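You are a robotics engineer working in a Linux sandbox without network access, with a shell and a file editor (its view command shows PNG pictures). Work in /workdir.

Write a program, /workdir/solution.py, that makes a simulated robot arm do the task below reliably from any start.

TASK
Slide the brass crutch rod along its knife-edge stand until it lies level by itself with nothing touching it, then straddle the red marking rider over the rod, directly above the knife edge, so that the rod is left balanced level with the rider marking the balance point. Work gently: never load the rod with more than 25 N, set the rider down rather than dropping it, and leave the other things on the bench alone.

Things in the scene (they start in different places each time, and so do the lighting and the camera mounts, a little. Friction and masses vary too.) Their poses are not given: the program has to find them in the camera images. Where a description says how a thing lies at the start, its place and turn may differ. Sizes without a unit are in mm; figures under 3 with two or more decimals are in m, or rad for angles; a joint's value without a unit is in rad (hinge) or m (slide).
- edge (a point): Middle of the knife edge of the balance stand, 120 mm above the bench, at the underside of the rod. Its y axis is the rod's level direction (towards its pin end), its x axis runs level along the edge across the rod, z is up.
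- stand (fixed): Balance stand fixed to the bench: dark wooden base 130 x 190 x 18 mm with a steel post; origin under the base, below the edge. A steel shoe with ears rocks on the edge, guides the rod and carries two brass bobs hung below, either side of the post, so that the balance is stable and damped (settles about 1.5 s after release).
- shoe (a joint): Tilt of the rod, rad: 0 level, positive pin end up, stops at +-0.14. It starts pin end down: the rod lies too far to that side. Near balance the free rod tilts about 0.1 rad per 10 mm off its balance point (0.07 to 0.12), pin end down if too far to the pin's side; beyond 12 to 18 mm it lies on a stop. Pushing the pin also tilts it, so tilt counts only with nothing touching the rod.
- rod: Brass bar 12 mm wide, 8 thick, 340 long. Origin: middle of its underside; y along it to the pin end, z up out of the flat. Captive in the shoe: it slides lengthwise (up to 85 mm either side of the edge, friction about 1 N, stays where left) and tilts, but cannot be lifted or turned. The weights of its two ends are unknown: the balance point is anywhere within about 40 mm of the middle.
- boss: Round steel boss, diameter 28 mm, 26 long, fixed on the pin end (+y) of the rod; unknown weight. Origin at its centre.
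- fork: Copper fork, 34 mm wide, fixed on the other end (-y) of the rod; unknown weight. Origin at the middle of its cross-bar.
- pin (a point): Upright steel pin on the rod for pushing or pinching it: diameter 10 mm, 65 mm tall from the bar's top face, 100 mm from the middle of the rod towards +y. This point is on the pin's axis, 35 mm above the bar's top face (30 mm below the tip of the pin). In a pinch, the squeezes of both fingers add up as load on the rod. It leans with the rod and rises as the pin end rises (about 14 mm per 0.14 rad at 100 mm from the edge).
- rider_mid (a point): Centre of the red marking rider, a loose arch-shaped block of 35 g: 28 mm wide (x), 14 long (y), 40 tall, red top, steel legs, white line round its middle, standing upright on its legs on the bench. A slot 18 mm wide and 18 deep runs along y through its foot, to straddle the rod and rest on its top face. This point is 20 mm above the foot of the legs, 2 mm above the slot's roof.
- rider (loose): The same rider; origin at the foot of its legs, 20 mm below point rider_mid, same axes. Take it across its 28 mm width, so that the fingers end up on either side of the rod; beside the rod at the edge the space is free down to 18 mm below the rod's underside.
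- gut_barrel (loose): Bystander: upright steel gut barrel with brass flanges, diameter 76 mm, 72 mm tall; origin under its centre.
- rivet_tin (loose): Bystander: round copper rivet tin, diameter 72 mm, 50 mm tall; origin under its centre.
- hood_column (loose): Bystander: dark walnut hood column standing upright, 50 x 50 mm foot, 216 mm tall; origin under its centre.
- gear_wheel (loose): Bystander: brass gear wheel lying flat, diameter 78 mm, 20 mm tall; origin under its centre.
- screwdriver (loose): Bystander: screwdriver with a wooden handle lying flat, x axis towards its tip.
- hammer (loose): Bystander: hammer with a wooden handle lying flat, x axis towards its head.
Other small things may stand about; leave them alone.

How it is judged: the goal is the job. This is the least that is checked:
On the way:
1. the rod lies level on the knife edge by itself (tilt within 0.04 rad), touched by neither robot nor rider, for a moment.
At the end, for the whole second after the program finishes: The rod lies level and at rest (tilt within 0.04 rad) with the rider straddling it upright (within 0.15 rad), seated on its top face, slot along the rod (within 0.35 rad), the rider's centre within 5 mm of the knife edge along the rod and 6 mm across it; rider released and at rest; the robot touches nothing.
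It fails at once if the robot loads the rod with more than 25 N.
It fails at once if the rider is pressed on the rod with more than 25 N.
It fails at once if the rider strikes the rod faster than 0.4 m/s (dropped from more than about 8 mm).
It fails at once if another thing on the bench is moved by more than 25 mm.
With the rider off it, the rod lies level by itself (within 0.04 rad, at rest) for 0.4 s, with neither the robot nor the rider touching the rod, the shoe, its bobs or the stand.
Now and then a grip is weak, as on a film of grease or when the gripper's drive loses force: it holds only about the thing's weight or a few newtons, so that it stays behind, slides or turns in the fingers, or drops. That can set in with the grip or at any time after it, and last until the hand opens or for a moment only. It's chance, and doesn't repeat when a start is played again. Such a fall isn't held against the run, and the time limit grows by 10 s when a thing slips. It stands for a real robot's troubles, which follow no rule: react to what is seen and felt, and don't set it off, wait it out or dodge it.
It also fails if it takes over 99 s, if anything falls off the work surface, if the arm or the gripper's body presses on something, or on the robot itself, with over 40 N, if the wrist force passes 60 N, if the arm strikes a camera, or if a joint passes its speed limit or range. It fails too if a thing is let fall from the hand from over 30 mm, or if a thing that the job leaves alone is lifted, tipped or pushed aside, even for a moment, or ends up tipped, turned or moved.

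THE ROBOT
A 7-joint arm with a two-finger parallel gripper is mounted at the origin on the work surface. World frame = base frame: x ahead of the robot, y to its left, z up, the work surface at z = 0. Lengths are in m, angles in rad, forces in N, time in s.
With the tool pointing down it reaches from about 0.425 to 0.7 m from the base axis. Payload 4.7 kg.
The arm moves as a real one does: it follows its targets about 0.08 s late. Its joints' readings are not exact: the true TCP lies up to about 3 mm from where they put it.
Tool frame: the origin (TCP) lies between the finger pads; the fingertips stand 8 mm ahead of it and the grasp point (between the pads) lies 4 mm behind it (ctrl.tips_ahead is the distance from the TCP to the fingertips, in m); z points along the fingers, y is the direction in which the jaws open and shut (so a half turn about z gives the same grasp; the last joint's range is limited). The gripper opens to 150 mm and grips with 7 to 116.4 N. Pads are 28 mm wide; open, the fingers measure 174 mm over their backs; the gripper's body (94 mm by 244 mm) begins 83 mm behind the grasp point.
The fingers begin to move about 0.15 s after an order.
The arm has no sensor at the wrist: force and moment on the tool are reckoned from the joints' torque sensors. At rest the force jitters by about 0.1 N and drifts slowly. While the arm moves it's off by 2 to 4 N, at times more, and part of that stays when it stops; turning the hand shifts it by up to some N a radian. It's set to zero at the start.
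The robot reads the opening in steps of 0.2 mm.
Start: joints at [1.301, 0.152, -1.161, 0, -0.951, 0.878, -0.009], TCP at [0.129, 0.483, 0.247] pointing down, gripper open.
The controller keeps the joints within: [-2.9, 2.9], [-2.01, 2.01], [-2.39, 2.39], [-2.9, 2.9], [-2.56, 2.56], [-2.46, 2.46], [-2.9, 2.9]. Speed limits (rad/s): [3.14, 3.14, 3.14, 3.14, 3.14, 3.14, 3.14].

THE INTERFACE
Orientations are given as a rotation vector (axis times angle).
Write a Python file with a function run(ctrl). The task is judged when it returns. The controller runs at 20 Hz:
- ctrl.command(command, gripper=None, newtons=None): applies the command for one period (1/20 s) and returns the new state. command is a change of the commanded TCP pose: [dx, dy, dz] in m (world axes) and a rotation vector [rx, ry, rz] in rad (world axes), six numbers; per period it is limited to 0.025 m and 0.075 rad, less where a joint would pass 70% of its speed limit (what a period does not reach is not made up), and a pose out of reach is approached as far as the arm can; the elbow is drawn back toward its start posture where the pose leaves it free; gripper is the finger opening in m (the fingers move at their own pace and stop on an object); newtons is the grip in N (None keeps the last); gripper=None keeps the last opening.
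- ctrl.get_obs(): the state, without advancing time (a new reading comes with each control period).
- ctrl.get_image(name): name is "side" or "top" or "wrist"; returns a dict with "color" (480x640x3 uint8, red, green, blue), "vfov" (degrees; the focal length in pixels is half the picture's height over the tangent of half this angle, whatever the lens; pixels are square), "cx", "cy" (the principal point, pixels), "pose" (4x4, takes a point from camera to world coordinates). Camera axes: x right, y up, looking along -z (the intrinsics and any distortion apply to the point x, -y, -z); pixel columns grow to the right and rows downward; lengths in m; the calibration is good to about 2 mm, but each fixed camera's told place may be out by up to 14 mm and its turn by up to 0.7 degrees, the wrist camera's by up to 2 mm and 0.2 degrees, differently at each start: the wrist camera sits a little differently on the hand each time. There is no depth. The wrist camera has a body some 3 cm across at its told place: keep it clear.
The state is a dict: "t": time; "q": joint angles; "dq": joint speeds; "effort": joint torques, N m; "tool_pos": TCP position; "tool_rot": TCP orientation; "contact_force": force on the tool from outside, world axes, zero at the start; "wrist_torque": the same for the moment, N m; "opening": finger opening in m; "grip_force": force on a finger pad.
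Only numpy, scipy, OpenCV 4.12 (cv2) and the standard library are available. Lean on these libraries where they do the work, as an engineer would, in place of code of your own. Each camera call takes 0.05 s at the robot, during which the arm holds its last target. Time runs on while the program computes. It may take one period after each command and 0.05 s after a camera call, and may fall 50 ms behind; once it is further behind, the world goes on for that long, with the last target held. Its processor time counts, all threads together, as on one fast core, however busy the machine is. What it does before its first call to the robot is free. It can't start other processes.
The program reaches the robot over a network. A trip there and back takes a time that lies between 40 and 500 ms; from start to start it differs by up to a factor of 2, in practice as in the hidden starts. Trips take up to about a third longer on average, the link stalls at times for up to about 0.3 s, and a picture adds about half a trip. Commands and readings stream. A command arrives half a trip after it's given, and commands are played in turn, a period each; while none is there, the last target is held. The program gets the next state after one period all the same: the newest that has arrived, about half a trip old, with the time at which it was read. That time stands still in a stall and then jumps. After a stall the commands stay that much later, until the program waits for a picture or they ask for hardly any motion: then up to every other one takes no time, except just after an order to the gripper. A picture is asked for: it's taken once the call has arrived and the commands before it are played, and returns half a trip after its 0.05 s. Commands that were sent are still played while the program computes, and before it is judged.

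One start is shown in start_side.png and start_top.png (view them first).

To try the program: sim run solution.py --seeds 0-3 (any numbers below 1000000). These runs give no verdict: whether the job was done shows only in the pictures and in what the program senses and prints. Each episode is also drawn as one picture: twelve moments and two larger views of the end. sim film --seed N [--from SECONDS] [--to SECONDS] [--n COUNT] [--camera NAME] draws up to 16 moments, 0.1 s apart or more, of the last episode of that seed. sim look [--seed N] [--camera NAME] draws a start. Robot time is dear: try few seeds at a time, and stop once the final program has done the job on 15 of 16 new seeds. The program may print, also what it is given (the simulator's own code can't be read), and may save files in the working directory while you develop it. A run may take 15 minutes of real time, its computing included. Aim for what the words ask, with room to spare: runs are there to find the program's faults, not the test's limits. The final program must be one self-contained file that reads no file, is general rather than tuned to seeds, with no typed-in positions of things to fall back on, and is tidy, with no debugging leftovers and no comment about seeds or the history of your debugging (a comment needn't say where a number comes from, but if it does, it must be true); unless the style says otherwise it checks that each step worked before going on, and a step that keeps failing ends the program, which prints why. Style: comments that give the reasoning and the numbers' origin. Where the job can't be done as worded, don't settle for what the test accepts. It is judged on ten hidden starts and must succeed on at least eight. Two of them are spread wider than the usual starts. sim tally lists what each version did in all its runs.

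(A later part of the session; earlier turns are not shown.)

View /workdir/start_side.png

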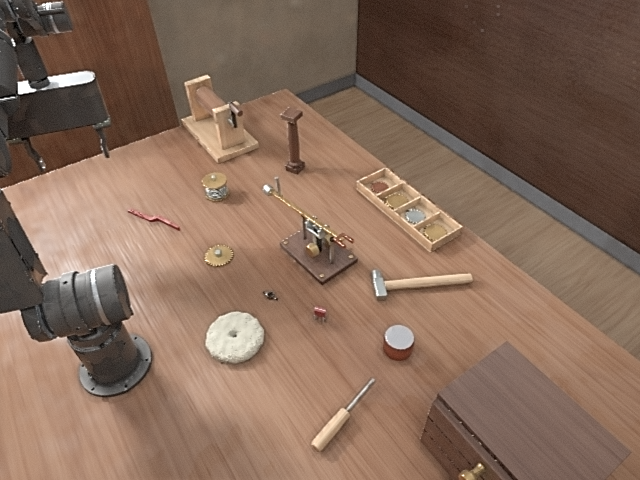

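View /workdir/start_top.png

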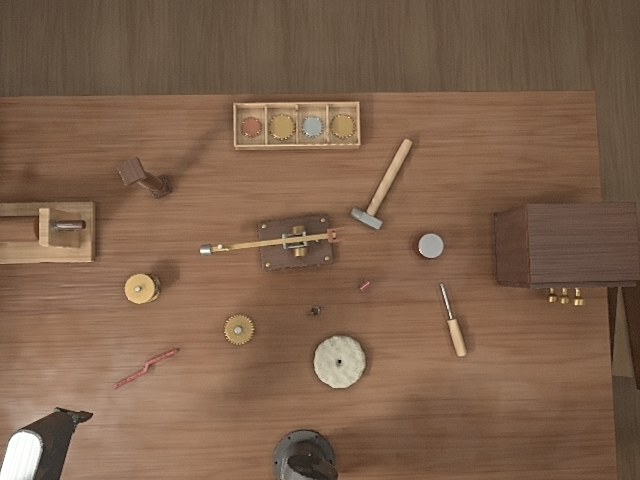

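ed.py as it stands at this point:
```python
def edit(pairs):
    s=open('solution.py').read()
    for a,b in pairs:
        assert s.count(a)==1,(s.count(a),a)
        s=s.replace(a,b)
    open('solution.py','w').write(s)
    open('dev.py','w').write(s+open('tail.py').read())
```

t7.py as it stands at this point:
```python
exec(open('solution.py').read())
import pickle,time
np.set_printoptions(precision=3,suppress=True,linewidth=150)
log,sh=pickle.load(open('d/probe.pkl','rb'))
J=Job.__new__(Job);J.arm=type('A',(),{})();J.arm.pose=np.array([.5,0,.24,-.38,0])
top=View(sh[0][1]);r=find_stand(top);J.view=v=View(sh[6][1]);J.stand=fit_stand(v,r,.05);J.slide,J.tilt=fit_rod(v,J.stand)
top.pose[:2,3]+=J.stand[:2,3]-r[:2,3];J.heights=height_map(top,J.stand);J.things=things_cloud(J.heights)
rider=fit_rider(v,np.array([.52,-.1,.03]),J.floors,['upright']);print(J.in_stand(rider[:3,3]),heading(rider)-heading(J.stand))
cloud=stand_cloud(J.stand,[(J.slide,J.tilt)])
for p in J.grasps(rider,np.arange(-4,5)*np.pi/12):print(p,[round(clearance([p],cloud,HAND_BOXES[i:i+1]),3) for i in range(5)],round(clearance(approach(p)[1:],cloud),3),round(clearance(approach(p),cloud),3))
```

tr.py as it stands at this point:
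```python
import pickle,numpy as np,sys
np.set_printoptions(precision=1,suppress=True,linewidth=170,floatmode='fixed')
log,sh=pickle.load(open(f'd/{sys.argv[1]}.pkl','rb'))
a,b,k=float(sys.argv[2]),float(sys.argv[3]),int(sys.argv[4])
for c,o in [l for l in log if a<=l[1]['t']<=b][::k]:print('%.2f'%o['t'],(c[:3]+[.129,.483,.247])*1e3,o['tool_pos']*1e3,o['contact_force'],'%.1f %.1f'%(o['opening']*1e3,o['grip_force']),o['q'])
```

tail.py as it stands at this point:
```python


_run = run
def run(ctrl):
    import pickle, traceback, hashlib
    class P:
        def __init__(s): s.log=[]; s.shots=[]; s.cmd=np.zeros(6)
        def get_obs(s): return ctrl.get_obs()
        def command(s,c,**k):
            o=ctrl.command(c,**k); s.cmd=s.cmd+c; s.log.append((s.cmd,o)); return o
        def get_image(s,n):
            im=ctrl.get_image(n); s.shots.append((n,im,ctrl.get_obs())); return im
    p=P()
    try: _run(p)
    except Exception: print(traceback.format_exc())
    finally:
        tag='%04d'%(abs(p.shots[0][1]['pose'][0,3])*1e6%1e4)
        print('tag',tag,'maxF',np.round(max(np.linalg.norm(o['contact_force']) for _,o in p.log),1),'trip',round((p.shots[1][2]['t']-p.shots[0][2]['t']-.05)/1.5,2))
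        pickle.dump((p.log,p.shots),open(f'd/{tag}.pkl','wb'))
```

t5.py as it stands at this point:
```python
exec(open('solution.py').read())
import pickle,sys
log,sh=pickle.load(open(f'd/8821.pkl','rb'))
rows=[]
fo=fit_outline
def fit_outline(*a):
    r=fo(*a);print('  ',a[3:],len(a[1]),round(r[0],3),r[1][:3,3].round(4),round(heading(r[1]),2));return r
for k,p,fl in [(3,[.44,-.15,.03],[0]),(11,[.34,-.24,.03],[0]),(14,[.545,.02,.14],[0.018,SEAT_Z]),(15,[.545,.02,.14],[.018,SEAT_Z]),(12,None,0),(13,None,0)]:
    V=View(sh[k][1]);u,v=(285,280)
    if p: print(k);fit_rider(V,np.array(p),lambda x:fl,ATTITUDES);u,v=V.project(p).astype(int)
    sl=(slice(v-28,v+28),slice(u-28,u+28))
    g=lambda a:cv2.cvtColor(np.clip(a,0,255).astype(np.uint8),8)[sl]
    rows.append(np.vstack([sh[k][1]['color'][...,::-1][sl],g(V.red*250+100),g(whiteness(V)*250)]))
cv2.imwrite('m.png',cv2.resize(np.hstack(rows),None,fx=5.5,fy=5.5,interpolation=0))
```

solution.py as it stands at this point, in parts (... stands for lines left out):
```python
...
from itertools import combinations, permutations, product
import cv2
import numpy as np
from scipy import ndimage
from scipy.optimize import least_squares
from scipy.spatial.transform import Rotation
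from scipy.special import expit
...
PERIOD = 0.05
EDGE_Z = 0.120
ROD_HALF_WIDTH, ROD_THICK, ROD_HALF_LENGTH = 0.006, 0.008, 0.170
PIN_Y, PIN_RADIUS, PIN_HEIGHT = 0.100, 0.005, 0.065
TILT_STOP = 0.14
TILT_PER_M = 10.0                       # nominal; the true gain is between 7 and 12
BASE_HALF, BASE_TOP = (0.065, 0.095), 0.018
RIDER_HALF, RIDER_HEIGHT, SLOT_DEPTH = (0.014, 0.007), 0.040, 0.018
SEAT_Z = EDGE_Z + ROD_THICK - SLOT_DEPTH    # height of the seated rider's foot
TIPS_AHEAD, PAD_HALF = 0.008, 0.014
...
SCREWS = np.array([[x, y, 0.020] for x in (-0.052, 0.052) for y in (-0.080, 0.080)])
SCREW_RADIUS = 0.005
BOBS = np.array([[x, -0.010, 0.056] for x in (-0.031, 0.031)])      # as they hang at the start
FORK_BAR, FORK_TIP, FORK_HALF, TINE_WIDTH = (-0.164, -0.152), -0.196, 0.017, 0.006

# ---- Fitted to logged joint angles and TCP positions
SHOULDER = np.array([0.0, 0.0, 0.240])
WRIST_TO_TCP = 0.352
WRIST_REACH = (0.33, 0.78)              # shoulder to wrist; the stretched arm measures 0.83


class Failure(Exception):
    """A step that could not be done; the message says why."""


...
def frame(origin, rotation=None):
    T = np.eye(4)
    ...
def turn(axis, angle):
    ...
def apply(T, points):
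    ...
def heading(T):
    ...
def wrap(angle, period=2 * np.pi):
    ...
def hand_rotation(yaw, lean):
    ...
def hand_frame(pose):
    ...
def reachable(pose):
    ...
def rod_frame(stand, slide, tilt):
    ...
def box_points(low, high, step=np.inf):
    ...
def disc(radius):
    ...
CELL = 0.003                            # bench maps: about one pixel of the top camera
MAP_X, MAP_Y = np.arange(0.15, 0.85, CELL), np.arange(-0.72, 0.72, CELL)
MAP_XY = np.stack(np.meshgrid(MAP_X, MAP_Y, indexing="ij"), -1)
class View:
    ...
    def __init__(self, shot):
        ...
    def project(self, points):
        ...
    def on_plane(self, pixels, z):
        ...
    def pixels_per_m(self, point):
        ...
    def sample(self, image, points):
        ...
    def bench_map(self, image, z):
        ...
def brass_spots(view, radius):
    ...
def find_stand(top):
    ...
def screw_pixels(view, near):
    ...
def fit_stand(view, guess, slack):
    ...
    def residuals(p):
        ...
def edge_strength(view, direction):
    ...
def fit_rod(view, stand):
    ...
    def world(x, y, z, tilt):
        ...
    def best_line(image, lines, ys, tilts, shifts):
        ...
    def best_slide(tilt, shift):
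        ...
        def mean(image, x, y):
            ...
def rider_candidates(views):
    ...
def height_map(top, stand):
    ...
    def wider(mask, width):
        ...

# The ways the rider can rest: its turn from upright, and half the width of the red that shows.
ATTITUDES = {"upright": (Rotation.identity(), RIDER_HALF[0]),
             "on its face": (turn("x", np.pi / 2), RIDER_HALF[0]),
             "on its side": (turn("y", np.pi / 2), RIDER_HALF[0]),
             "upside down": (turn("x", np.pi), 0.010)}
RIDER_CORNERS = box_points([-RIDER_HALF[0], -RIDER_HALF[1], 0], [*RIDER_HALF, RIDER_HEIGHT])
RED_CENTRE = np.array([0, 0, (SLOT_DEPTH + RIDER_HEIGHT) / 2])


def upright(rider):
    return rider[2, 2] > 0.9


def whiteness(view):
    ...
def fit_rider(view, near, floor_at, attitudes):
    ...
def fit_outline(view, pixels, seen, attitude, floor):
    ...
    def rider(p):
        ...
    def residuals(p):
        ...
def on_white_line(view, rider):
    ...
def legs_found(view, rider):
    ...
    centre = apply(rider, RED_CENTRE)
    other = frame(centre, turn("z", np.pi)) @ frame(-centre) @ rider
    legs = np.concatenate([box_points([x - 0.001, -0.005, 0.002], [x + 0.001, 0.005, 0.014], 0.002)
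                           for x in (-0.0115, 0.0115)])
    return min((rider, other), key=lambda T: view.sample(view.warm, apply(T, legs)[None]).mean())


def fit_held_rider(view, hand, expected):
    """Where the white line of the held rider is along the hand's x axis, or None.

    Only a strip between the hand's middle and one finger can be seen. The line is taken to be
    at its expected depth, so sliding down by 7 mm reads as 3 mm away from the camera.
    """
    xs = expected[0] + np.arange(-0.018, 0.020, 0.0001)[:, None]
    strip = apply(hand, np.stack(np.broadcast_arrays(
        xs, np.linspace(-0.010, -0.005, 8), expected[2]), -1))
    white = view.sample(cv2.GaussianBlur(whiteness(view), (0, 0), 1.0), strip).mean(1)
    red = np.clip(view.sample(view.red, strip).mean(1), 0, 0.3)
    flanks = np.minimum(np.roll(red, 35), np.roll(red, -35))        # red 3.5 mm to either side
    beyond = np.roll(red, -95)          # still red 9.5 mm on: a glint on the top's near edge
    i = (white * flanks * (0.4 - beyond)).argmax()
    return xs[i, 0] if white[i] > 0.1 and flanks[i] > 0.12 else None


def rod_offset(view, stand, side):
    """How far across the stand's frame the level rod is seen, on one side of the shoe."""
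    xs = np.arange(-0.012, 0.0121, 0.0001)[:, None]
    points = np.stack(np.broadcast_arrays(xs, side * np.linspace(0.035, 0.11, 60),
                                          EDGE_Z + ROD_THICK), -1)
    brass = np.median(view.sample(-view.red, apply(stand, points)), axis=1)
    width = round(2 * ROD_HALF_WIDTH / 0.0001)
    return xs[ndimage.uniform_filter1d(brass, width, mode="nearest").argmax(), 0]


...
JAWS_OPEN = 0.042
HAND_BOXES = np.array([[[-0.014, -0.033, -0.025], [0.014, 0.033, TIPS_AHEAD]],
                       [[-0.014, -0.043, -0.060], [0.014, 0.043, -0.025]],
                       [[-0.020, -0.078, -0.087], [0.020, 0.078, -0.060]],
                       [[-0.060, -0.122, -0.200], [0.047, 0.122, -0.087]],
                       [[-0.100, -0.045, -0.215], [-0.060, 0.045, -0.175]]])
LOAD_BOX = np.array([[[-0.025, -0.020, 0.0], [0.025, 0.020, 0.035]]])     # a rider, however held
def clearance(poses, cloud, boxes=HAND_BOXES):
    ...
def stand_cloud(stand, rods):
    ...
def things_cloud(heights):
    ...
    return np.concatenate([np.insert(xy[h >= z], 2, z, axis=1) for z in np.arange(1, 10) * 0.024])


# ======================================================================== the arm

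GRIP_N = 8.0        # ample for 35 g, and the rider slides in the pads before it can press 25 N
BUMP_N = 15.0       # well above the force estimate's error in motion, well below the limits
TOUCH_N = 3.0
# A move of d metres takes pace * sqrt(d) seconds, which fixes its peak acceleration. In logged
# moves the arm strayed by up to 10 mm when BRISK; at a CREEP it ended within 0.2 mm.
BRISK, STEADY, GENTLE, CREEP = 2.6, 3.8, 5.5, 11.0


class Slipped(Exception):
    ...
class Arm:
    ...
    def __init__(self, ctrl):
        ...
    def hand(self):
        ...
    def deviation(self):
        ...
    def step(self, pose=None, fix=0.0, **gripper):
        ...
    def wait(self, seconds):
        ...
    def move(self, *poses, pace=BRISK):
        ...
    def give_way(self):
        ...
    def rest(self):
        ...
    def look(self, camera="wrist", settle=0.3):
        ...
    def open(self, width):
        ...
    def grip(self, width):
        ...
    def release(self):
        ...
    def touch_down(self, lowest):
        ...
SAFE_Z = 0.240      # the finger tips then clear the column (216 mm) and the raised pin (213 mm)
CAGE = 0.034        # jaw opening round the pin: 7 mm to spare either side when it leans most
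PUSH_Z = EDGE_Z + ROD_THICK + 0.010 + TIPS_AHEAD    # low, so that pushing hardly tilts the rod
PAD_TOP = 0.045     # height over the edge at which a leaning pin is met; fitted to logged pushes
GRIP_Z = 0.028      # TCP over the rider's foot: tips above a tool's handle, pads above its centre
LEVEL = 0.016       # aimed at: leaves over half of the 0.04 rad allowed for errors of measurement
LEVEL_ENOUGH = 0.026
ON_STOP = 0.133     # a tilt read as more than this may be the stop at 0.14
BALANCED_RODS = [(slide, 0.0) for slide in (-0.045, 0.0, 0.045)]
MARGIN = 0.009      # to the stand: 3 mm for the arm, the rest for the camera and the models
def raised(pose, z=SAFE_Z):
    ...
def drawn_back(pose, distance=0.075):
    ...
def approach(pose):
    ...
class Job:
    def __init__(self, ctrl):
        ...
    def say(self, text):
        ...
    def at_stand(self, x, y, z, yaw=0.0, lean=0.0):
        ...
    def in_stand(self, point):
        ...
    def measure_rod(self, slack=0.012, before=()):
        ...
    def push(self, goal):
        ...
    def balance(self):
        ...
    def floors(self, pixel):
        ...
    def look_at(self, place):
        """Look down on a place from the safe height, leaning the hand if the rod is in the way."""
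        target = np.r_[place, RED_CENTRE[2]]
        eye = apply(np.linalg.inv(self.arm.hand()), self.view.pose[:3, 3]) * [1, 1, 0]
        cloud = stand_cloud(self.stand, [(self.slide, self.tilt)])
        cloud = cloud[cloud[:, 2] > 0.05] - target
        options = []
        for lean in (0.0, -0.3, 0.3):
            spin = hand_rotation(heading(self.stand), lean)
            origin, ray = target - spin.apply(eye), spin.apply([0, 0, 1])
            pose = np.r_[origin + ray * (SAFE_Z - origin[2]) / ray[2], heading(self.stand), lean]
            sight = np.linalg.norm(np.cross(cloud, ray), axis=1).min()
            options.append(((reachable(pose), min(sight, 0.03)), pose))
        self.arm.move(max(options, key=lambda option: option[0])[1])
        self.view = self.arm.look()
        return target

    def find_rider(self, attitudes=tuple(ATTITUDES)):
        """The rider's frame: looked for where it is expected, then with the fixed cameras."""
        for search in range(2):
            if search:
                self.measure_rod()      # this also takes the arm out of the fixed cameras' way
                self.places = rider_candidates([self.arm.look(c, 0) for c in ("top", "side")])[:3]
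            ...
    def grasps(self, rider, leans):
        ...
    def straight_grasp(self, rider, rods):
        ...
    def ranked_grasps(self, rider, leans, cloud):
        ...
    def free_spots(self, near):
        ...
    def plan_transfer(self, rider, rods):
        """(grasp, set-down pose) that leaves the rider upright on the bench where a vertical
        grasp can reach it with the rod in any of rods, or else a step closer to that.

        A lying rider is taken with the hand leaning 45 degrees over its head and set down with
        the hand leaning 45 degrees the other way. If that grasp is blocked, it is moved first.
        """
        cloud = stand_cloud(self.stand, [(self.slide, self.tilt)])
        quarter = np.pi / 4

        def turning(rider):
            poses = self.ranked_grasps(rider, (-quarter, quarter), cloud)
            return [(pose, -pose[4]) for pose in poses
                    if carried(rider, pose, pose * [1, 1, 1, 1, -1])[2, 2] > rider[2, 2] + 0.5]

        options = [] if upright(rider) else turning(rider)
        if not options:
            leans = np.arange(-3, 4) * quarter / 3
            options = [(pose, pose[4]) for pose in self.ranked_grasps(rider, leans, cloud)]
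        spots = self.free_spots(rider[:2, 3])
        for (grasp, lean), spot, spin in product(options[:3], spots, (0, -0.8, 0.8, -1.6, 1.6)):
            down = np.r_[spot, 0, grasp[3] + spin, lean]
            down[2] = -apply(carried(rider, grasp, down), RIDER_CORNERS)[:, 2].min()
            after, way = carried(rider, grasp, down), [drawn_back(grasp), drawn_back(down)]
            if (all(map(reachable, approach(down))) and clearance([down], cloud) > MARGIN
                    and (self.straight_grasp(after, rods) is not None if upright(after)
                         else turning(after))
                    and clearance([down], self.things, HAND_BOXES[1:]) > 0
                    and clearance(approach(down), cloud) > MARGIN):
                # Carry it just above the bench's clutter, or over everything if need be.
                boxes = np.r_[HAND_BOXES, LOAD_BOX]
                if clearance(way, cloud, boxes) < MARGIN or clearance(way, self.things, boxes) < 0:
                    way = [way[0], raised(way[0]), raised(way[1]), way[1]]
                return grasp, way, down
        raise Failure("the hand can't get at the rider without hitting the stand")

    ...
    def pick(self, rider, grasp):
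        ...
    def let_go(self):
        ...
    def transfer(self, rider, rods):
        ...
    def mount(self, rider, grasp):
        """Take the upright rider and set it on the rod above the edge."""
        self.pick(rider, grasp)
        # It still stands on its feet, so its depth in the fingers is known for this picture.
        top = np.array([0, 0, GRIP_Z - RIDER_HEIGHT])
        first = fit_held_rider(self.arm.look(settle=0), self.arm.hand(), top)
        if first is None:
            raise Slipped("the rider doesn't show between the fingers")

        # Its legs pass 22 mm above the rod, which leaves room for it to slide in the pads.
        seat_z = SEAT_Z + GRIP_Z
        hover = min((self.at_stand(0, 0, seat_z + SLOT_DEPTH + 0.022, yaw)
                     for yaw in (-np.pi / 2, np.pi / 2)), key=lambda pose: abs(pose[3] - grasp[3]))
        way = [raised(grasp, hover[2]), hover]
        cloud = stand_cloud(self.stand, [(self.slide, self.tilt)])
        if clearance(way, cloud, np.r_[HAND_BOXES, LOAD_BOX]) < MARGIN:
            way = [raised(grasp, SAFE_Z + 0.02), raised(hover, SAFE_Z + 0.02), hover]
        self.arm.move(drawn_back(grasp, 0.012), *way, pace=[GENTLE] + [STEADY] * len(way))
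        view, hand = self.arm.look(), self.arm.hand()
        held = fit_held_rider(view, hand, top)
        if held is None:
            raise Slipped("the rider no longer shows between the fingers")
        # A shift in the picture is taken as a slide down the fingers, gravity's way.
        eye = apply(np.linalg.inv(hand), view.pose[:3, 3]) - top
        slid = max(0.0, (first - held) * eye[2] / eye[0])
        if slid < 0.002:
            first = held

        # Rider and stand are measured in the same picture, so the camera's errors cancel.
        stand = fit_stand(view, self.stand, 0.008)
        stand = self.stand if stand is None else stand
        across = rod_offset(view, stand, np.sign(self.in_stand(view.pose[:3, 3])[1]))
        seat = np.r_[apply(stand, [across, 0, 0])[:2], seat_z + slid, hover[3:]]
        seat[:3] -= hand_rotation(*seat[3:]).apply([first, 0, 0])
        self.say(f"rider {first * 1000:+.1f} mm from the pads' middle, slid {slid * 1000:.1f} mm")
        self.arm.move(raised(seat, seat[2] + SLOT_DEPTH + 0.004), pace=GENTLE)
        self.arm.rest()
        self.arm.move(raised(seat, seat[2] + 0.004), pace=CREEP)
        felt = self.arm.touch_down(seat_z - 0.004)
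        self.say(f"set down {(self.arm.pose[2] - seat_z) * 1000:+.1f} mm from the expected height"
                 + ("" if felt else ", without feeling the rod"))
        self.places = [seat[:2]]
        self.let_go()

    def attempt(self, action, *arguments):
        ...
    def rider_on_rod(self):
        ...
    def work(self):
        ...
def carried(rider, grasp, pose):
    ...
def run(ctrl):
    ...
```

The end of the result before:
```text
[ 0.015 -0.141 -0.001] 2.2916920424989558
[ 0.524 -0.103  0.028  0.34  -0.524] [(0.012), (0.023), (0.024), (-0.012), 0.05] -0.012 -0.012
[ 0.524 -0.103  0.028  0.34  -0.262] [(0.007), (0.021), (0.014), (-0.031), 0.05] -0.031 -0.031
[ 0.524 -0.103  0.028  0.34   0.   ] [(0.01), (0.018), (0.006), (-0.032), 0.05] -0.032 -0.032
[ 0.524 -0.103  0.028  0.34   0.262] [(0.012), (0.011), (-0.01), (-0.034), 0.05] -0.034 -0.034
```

```bash
cd /workdir; python3 - <<'E'
from ed import edit
edit([("WRIST_REACH = (0.33, 0.78)              # shoulder to wrist; the stretched arm measures 0.83","WRIST_REACH = (0.28, 0.78)              # shoulder to wrist: 0.24 folded, 0.83 stretched")])
E
cat >> t7.py <<'E'
t=time.process_time();print(J.plan_transfer(rider,BALANCED_RODS),time.process_time()-t)
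E
python3 t7.py | sed 's/np.float64//g'
cat > t8.py <<'E'
exec(open('solution.py').read())
import pickle,sys
np.set_printoptions(precision=2,suppress=True,linewidth=200)
for tag in sys.argv[1:]:
  log,sh=pickle.load(open(f'd/{tag}.pkl','rb'))
  for n,im,o in sh:
    if n!='wrist' or abs(o['opening']-.028)>.002:continue
    v=View(im);hand=frame(o['tool_pos'],Rotation.from_rotvec(o['tool_rot']));x=fit_held_rider(v,hand,np.array([0,0,-.012]))
    ys=np.arange(-.017,-.008,.001)[:,None]
    P=apply(hand,np.stack(np.broadcast_arrays(x+np.array([-.005,-.004,-.003,.003,.004,.005]),ys,-.012),-1))
    print(tag,x,v.sample(v.red,P).mean(1),apply(np.linalg.inv(hand),v.pose[:3,3])*1e3)
E
python3 t8.py 8821
```

```text
[ 0.015 -0.141 -0.001] 2.2916920424989558
[ 0.524 -0.103  0.028  0.34  -1.047] [(0.016), (0.025), (0.038), (0.028), 0.05] 0.016 0.016
[ 0.524 -0.103  0.028  0.34  -0.785] [(0.015), (0.025), (0.04), (0.008), 0.05] 0.008 0.008
[ 0.524 -0.103  0.028  0.34  -0.524] [(0.012), (0.023), (0.024), (-0.012), 0.05] -0.012 -0.012
[ 0.524 -0.103  0.028  0.34  -0.262] [(0.007), (0.021), (0.014), (-0.031), 0.05] -0.031 -0.031
[ 0.524 -0.103  0.028  0.34   0.   ] [(0.01), (0.018), (0.006), (-0.032), 0.05] -0.032 -0.032
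[ 0.524 -0.103  0.028  0.34   0.262] [(0.012), (0.011), (-0.01), (-0.034), 0.05] -0.034 -0.034
[ 0.524 -0.103  0.028 -2.802  0.785] [(0.015), (0.025), (0.04), (0.021), 0.05] 0.015 0.015
[ 0.524 -0.103  0.028 -2.802  1.047] [(0.016), (0.025), (0.038), (0.041), 0.05] 0.016 0.016
(array([ 0.524, -0.103,  0.028, -2.802,  0.785]), [array([ 0.474, -0.121,  0.081, -2.802,  0.785]), array([ 0.416, -0.288,  0.081, -2.002,  0.785])], array([ 0.438, -0.24 ,  0.028, -2.002,  0.785])) 0.066847981
8821 -0.00030000000000010574 [-0.01 -0.02  0.07  0.28  0.4   0.45  0.46  0.43  0.43] [ -81.18  -24.74 -194.82]
8821 -0.001400000000000099 [-0.01 -0.01  0.06  0.28  0.42  0.47  0.48  0.45  0.46] [ -82.34  -24.57 -194.91]
```

```bash
cd /workdir; f=$(sim film --seed 6 --from 97.0 --to 100 --n 6 --camera wrist | awk '{print $2}'); python3 -c "
import cv2,numpy as np
a=cv2.imread('$f');print(a.shape);cv2.imwrite('m.png',a)"; python3 tr.py 8821 88.5 91.5 2 | cut -c1-78
```

View /workdir/m.png

```text
(600, 1200, 3)
88.53 [ 509.2 -288.5   57.3] [ 509.7 -288.7   58.2] [ 1.6 -2.4 -0.1] 42.1 0.0 
88.62 [ 509.0 -288.4   54.6] [ 509.8 -288.8   58.1] [ 0.9 -2.3  0.4] 42.1 0.0 
88.72 [ 509.0 -288.4   50.2] [ 509.3 -288.5   56.4] [ 0.2 -2.2  1.1] 42.1 0.0 
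88.83 [ 509.0 -288.4   44.7] [ 508.5 -288.0   53.0] [ 1.6 -2.2  1.8] 42.1 0.0 
88.92 [ 509.0 -288.4   38.8] [ 508.7 -288.1   48.2] [ 0.1 -3.6  2.3] 42.1 0.0 
89.03 [ 509.0 -288.4   33.7] [ 508.7 -288.1   42.4] [ 1.6 -2.9 -0.2] 42.1 0.0 
89.12 [ 509.0 -288.4   30.2] [ 508.7 -288.1   36.7] [ 1.0 -2.4 -0.2] 42.1 0.0 
89.22 [ 509.0 -288.4   28.4] [ 508.7 -288.1   31.9] [ 1.0 -2.9  0.7] 42.1 0.0 
89.33 [ 509.0 -288.4   28.1] [ 508.7 -288.1   28.9] [-0.1 -2.0  0.3] 42.1 0.0 
89.42 [ 509.0 -288.4   28.1] [ 508.8 -288.2   27.7] [ 0.8 -2.5  1.1] 42.1 0.0 
89.53 [ 509.0 -288.4   28.1] [ 509.0 -288.3   27.7] [ 1.4 -2.2  1.7] 42.1 0.0 
89.62 [ 509.0 -288.4   28.1] [ 509.0 -288.3   27.7] [ 0.9 -1.7  1.9] 42.1 0.0 
89.72 [ 509.0 -288.4   28.1] [ 509.1 -288.3   27.7] [ 1.1 -2.2  1.9] 42.1 0.0 
89.83 [ 509.0 -288.4   28.1] [ 509.1 -288.3   27.7] [ 0.5 -2.0  1.7] 38.3 0.0 
89.92 [ 509.0 -288.4   28.1] [ 509.1 -288.3   27.7] [ 0.5 -2.2  1.5] 27.9 8.0 
90.03 [ 509.0 -288.4   28.1] [ 509.0 -288.3   27.7] [ 0.5 -2.3  1.6] 27.9 8.0 
90.33 [ 509.0 -288.4   28.2] [ 509.1 -288.3   27.7] [ 0.6 -2.2  1.5] 27.9 8.0 
90.43 [ 509.0 -288.4   29.4] [ 509.0 -288.3   27.7] [ 0.6 -2.1  1.5] 27.9 8.0 
90.53 [ 509.0 -288.4   32.2] [ 509.1 -288.3   27.7] [ 0.3 -2.2  1.4] 27.9 8.0 
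90.63 [ 509.0 -288.4   35.9] [ 509.0 -288.3   27.7] [ 0.4 -2.3  1.4] 27.9 8.0 
90.73 [ 509.0 -288.4   38.8] [ 508.7 -288.1   27.7] [ 2.0 -3.0  1.9] 27.9 8.0 
90.83 [ 509.0 -288.4   40.5] [ 505.1 -286.1   29.1] [ 0.4 -2.9 -1.1] 27.9 8.0 
90.93 [ 509.0 -288.4   43.2] [ 504.6 -285.8   34.2] [ 0.9 -2.0 -0.6] 27.9 8.0 
91.03 [ 509.0 -288.4   49.4] [ 507.7 -287.6   38.0] [-0.3 -1.3  0.5] 27.9 8.0 
91.13 [ 509.0 -288.4   59.5] [ 508.6 -288.0   42.4] [ 1.5 -3.8 -2.5] 27.9 8.0 
91.23 [ 509.0 -288.4   73.2] [ 508.4 -288.0   50.1] [-0.8 -2.9 -2.3] 27.9 8.0 
91.33 [ 509.0 -288.4   89.7] [ 508.8 -288.2   61.9] [ 0.4 -1.7 -2.3] 27.9 8.0 
91.43 [ 509.0 -288.4  107.7] [ 509.0 -288.3   76.9] [ 1.0 -3.5 -0.4] 27.9 8.0
```

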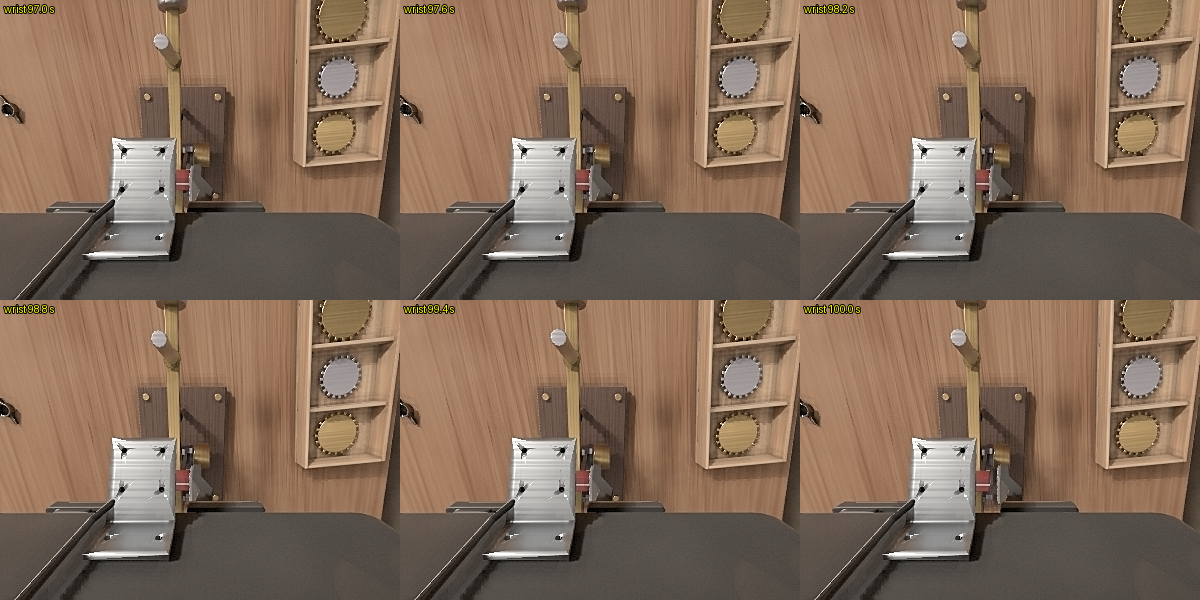

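```bash
cd /workdir; python3 -c "
import cv2,numpy as np
a=cv2.imread('m.png')
T=[a[r*300+150:r*300+215,c*400+165:c*400+215] for r in (0,1) for c in range(3)]
for t in T:
  g=t[15:45,14:19,1].mean(1).astype(float);i=g[5:25].argmax()+5;w=g[i-2:i+3]-g[i-2:i+3].min();print((w*np.arange(i-2,i+3)).sum()/w.sum())
cv2.imwrite('m2.png',cv2.resize(np.hstack(T),None,fx=6,fy=6,interpolation=0))"
```

View /workdir/m2.png

```text
18.35982905982906
18.35866780529462
18.35464620630861
18.61412575366064
19.337412587412587
19.356198347107437
```

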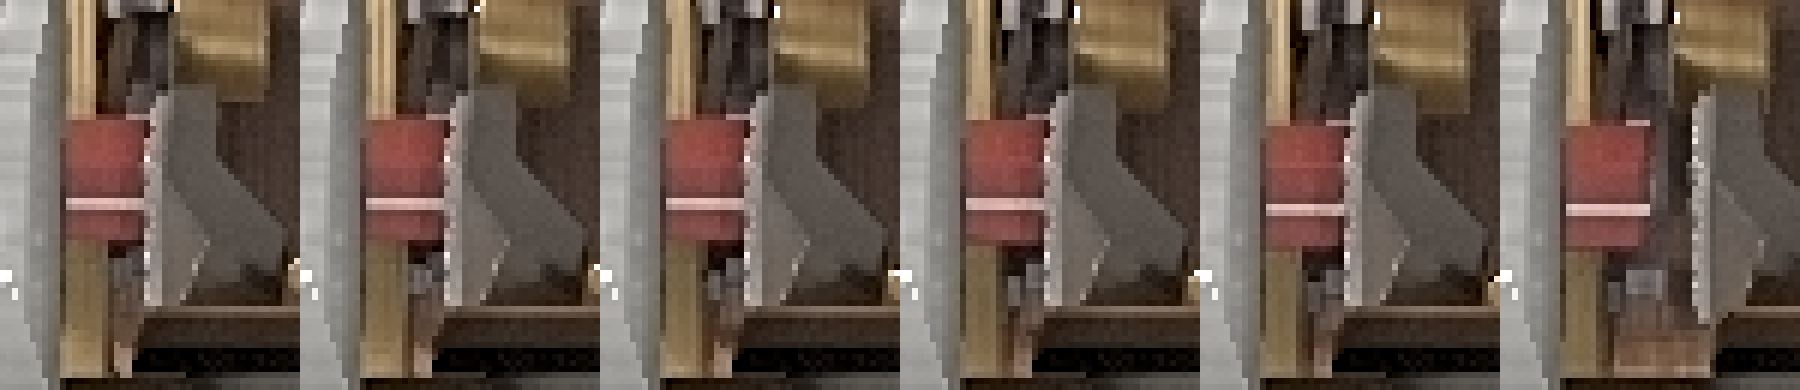

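```bash
cd /workdir; cat > t9.py <<'E'
exec(open('solution.py').read())
import pickle,sys
np.set_printoptions(precision=2,suppress=True,linewidth=200)
log,sh=pickle.load(open(f'd/8821.pkl','rb'))
st=fit_stand(View(sh[12][1]),find_stand(View(sh[0][1])),.04)
v=View(sh[15][1]);s=fit_stand(v,st,.008);print(st[:3,3]*1e3,s[:3,3]*1e3,heading(s),heading(st),rod_offset(v,s,1))
for y in (.02,.04,.06,.08,.1,.13):
    xs=np.arange(-.012,.0121,.001)[None]
    P=apply(s,np.stack(np.broadcast_arrays(xs,y,.128-.025*y),-1));print(y,v.sample(v.red,P)[0],v.project(P)[0,[0,-1]].ravel())
a=cv2.resize(sh[15][1]['color'][40:340,220:370,::-1],None,fx=5,fy=5,interpolation=0)
for x in (-.006,.006):
    p=((v.project(apply(s,[[x,-.05,.128],[x,.14,.125]]))-[220,40]+.5)*5).astype(int);cv2.line(a,*map(tuple,p),(0,255,0))
cv2.imwrite('m.png',a)
E
python3 t9.py
```

View /workdir/m.png

```text
[ 656.7  -124.55    0.43] [ 658.56 -123.75    1.89] -0.09512160193147891 -0.09490782787779377 0.0011999999999999199
0.02 [-0.03 -0.03 -0.03 -0.04 -0.03 -0.04 -0.12 -0.18 -0.12 -0.17 -0.16 -0.18 -0.19 -0.19 -0.16 -0.18 -0.18 -0.12 -0.14 -0.14 -0.18 -0.    0.01  0.02  0.02] [267.57 237.06 299.87 237.19]
0.04 [ 0.05  0.05  0.05  0.05  0.05  0.03 -0.05 -0.14 -0.11 -0.16 -0.18 -0.19 -0.18 -0.2  -0.17 -0.19 -0.18 -0.13 -0.15 -0.12 -0.01  0.05  0.04  0.06  0.06] [266.82 210.35 299.72 210.48]
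0.06 [ 0.06  0.05  0.06  0.06  0.05  0.02 -0.04 -0.12 -0.12 -0.17 -0.21 -0.19 -0.19 -0.21 -0.18 -0.19 -0.18 -0.15 -0.14 -0.18 -0.17  0.02  0.05  0.07  0.06] [266.05 182.64 299.56 182.78]
0.08 [ 0.06  0.05  0.06  0.05  0.04  0.02 -0.04 -0.1  -0.13 -0.17 -0.2  -0.18 -0.19 -0.2  -0.19 -0.2  -0.19 -0.16 -0.13 -0.1  -0.    0.05  0.05  0.07  0.06] [265.24 153.86 299.4  154.01]
0.1 [-0.01  0.    0.   -0.01  0.   -0.01 -0.03 -0.09 -0.15 -0.18 -0.19 -0.18 -0.2  -0.19 -0.18 -0.19 -0.18 -0.17 -0.14 -0.11 -0.02  0.01  0.01  0.01  0.01] [264.4  123.96 299.22 124.12]
0.13 [ 0.02  0.02  0.03  0.03  0.02  0.02  0.02  0.02  0.02  0.01 -0.01 -0.07 -0.13 -0.17 -0.19 -0.2  -0.18 -0.16 -0.14 -0.22 -0.01  0.01  0.01  0.01  0.02] [263.08  76.87 298.95  77.03]
```

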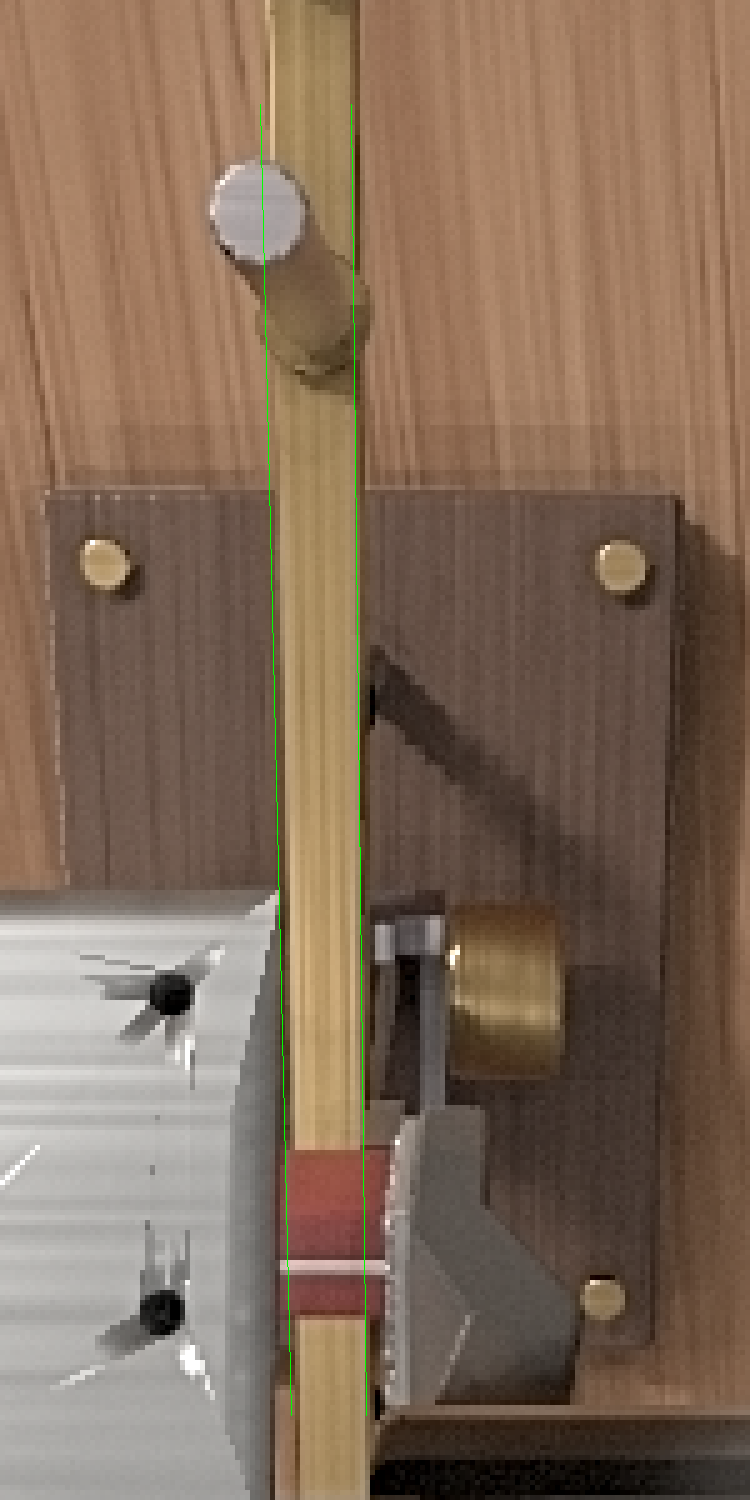

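```bash
cd /workdir; python3 - <<'E'
from ed import edit
s=open('solution.py').read()
a=s.index("def fit_held_rider");b=s.index("def rod_offset")
c=s.index("        # It still stands on its feet");d=s.index("        # Its legs pass 22 mm")
e=s.index("        view, hand = self.arm.look(), self.arm.hand()");f=s.index("        # Rider and stand are measured")
edit([(s[a:b],'''def fit_held_rider(view, mount, depth):
    """(x, y) of the held rider's middle in the hand's frame, as the camera sees it; or None.

    Only a strip between the hand's middle and one finger shows. The white line gives x and the
    end of the red gives y. The top is taken to be at the given depth, so a slide down by 7 mm
    reads as 3 mm towards the camera.
    """
    hand = view.pose @ np.linalg.inv(mount)

    def profile(image, x, y):
        return view.sample(image, apply(hand, np.stack(np.broadcast_arrays(x, y, depth), -1))).mean(1)

    xs, strip = np.arange(-0.018, 0.020, 0.0001), np.linspace(-0.010, -0.005, 8)
    white = profile(cv2.GaussianBlur(whiteness(view), (0, 0), 1.0), xs[:, None], strip)
    red = np.clip(profile(view.red, xs[:, None], strip), 0, 0.3)
    flanks = np.minimum(np.roll(red, 35), np.roll(red, -35))        # red 3.5 mm to either side
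    beyond = np.roll(red, -95)          # still red 9.5 mm on: a glint on the top's near edge
    i = (white * flanks * (0.4 - beyond)).argmax()
    if white[i] < 0.1 or flanks[i] < 0.12:
        return None
    ys = np.arange(-0.008, -0.020, -0.0001)
    red = profile(view.red, xs[i] + np.array([-4, -3, 3, 4]) / 1000, ys[:, None])
    return np.array([xs[i], ys[(red < red[:20].mean() / 2).argmax()] + RED_SHOWN])


'''),
("np.linspace(0.035, 0.11, 60),\n                                          EDGE_Z + ROD_THICK), -1)","np.linspace(0.035, 0.11, 60),\n                                          EDGE_Z + ROD_THICK / 2), -1)"),
("RED_CENTRE = ","RED_SHOWN = 0.0132      # of the held rider's half width; the pad hides the rest\nRED_CENTRE = "),
(s[c:d],'''        # The arm is still, so its reading and the picture's pose tell where the camera sits; and
        # the rider still stands on its feet, so its depth in the fingers is known.
        view, depth = self.arm.look(settle=0), GRIP_Z - RIDER_HEIGHT
        mount = np.linalg.inv(self.arm.hand()) @ view.pose
        first = fit_held_rider(view, mount, depth)
        if first is None:
            raise Slipped("the rider doesn't show between the fingers")

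'''),
(s[e:f],'''        view = self.arm.look()
        held = fit_held_rider(view, mount, depth)
        if held is None:
            raise Slipped("the rider no longer shows between the fingers")
        # A clear shift towards the camera is taken as a slide down the fingers, gravity's way.
        slid = (first[0] - held[0]) * (mount[2, 3] - depth) / mount[0, 3]
        slid, held = (slid, first) if slid > 0.002 else (0.0, held)

'''),
(".apply([first, 0, 0])",".apply([*held, 0])"),
('''        self.say(f"rider {first * 1000:+.1f} mm from the pads' middle, slid {slid * 1000:.1f} mm")''',
 '''        self.say(f"rider at {np.round(held * 1000, 1)} mm in the hand, slid {slid * 1000:.1f} mm")'''),
("TOUCH_N = 3.0","TOUCH_N = 4.0       # joint friction alone shifted the reading by up to 3 N in slow descents"),
("leans = np.arange(-3, 4) * quarter / 3","leans = np.arange(-4, 5) * quarter / 3"),
])
E
sim run dev.py --seeds 0,1,3
```

```text
seed 0: stopped at 109.01 s: out of time (109.01 s, 1.25 s of it while the program computed)
  peaks (forces smoothed over 0.04 s; joint_speed as a share of its limit): {'wrist_N': 10.95, 'joint_speed': 0.46}
  printed:
    [  3.4 s] rod at +74.7 mm, tilt -0.144 rad
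    [  5.9 s] moving the rider to a free place
    [ 35.3 s] rod at -3.9 mm, tilt +0.031 rad
    [ 41.8 s] rod at +1.2 mm, tilt -0.021 rad
    [ 48.3 s] rod at +0.9 mm, tilt -0.016 rad
    [ 49.2 s] rod at +0.6 mm, tilt -0.014 rad
    [ 58.6 s] slip: the fingers closed on nothing
    [ 73.4 s] rider at [ 1.  -1.2] mm in the hand, slid 0.0 mm
    [ 77.1 s] set down -0.4 mm from the expected height
    [ 81.8 s] rod at +0.9 mm, tilt -0.018 rad
    [ 90.8 s] rider at [ 2.2 -0.8] mm in the hand, slid 0.0 mm
    [ 94.8 s] set down -0.5 mm from the expected height
    [ 99.8 s] rod at +0.9 mm, tilt -0.015 rad
    [108.7 s] rider at [ 1.6 -0.9] mm in the hand, slid 0.0 mm
    tag 3826 maxF 14.9 trip 0.07
seed 1: stopped at 99.01 s: out of time (99.01 s, 1.48 s of it while the program computed)
  peaks (forces smoothed over 0.04 s; joint_speed as a share of its limit): {'wrist_N': 10.7, 'joint_speed': 0.5}
  printed:
    [  3.3 s] rod at +61.2 mm, tilt -0.138 rad
    [ 12.3 s] rod at +1.5 mm, tilt +0.142 rad
    [ 20.4 s] rod at +30.0 mm, tilt -0.137 rad
    [ 28.1 s] rod at +15.6 mm, tilt +0.005 rad
    [ 29.1 s] rod at +16.5 mm, tilt -0.005 rad
    [ 30.0 s] rod at +15.3 mm, tilt +0.005 rad
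    [ 30.9 s] rod at +16.2 mm, tilt -0.001 rad
    [ 44.1 s] rider at [-1.   1.1] mm in the hand, slid 0.0 mm
    [ 47.9 s] set down -0.5 mm from the expected height
    [ 52.8 s] rod at +16.2 mm, tilt -0.002 rad
    [ 61.6 s] rider at [2.2 1.2] mm in the hand, slid 0.0 mm
    [ 65.1 s] set down -0.6 mm from the expected height
    [ 69.7 s] rod at +16.5 mm, tilt -0.001 rad
    [ 78.6 s] rider at [2.2 1.1] mm in the hand, slid 0.0 mm
    [ 82.1 s] set down -0.7 mm from the expected height
    [ 86.7 s] rod at +16.2 mm, tilt +0.000 rad
    [ 95.6 s] rider at [2.2 1.2] mm in the hand, slid 0.0 mm
    tag 6425 maxF 13.2 trip 0.08
seed 3: ran (49.08 s, 0.79 s of it while the program computed)
  peaks (forces smoothed over 0.04 s; joint_speed as a share of its limit): {'wrist_N': 8.73, 'joint_speed': 0.43}
  printed:
    [  4.2 s] rod at +54.9 mm, tilt -0.138 rad
    [ 12.3 s] rod at +0.6 mm, tilt +0.091 rad
    [ 19.1 s] rod at +6.0 mm, tilt +0.037 rad
    [ 25.7 s] rod at +10.8 mm, tilt -0.003 rad
    [ 26.7 s] rod at +10.8 mm, tilt -0.003 rad
    [ 38.9 s] rider at [-0.9 -1. ] mm in the hand, slid 0.0 mm
    [ 42.9 s] set down -0.4 mm from the expected height
    [ 47.6 s] rod at +10.8 mm, tilt -0.004 rad
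    [ 47.6 s] rider -0.2 mm along and -0.1 mm across the rod, turned -0.00 rad
    [ 47.6 s] done: the rod lies level with the rider above the edge
    tag 6967 maxF 7.5 trip 0.1
seed 0 drawn, picture: /workdir/pics/film_12_0.png
seed 1 drawn, picture: /workdir/pics/film_12_1.png
seed 3 drawn, picture: /workdir/pics/film_12_3.png
3 run
```

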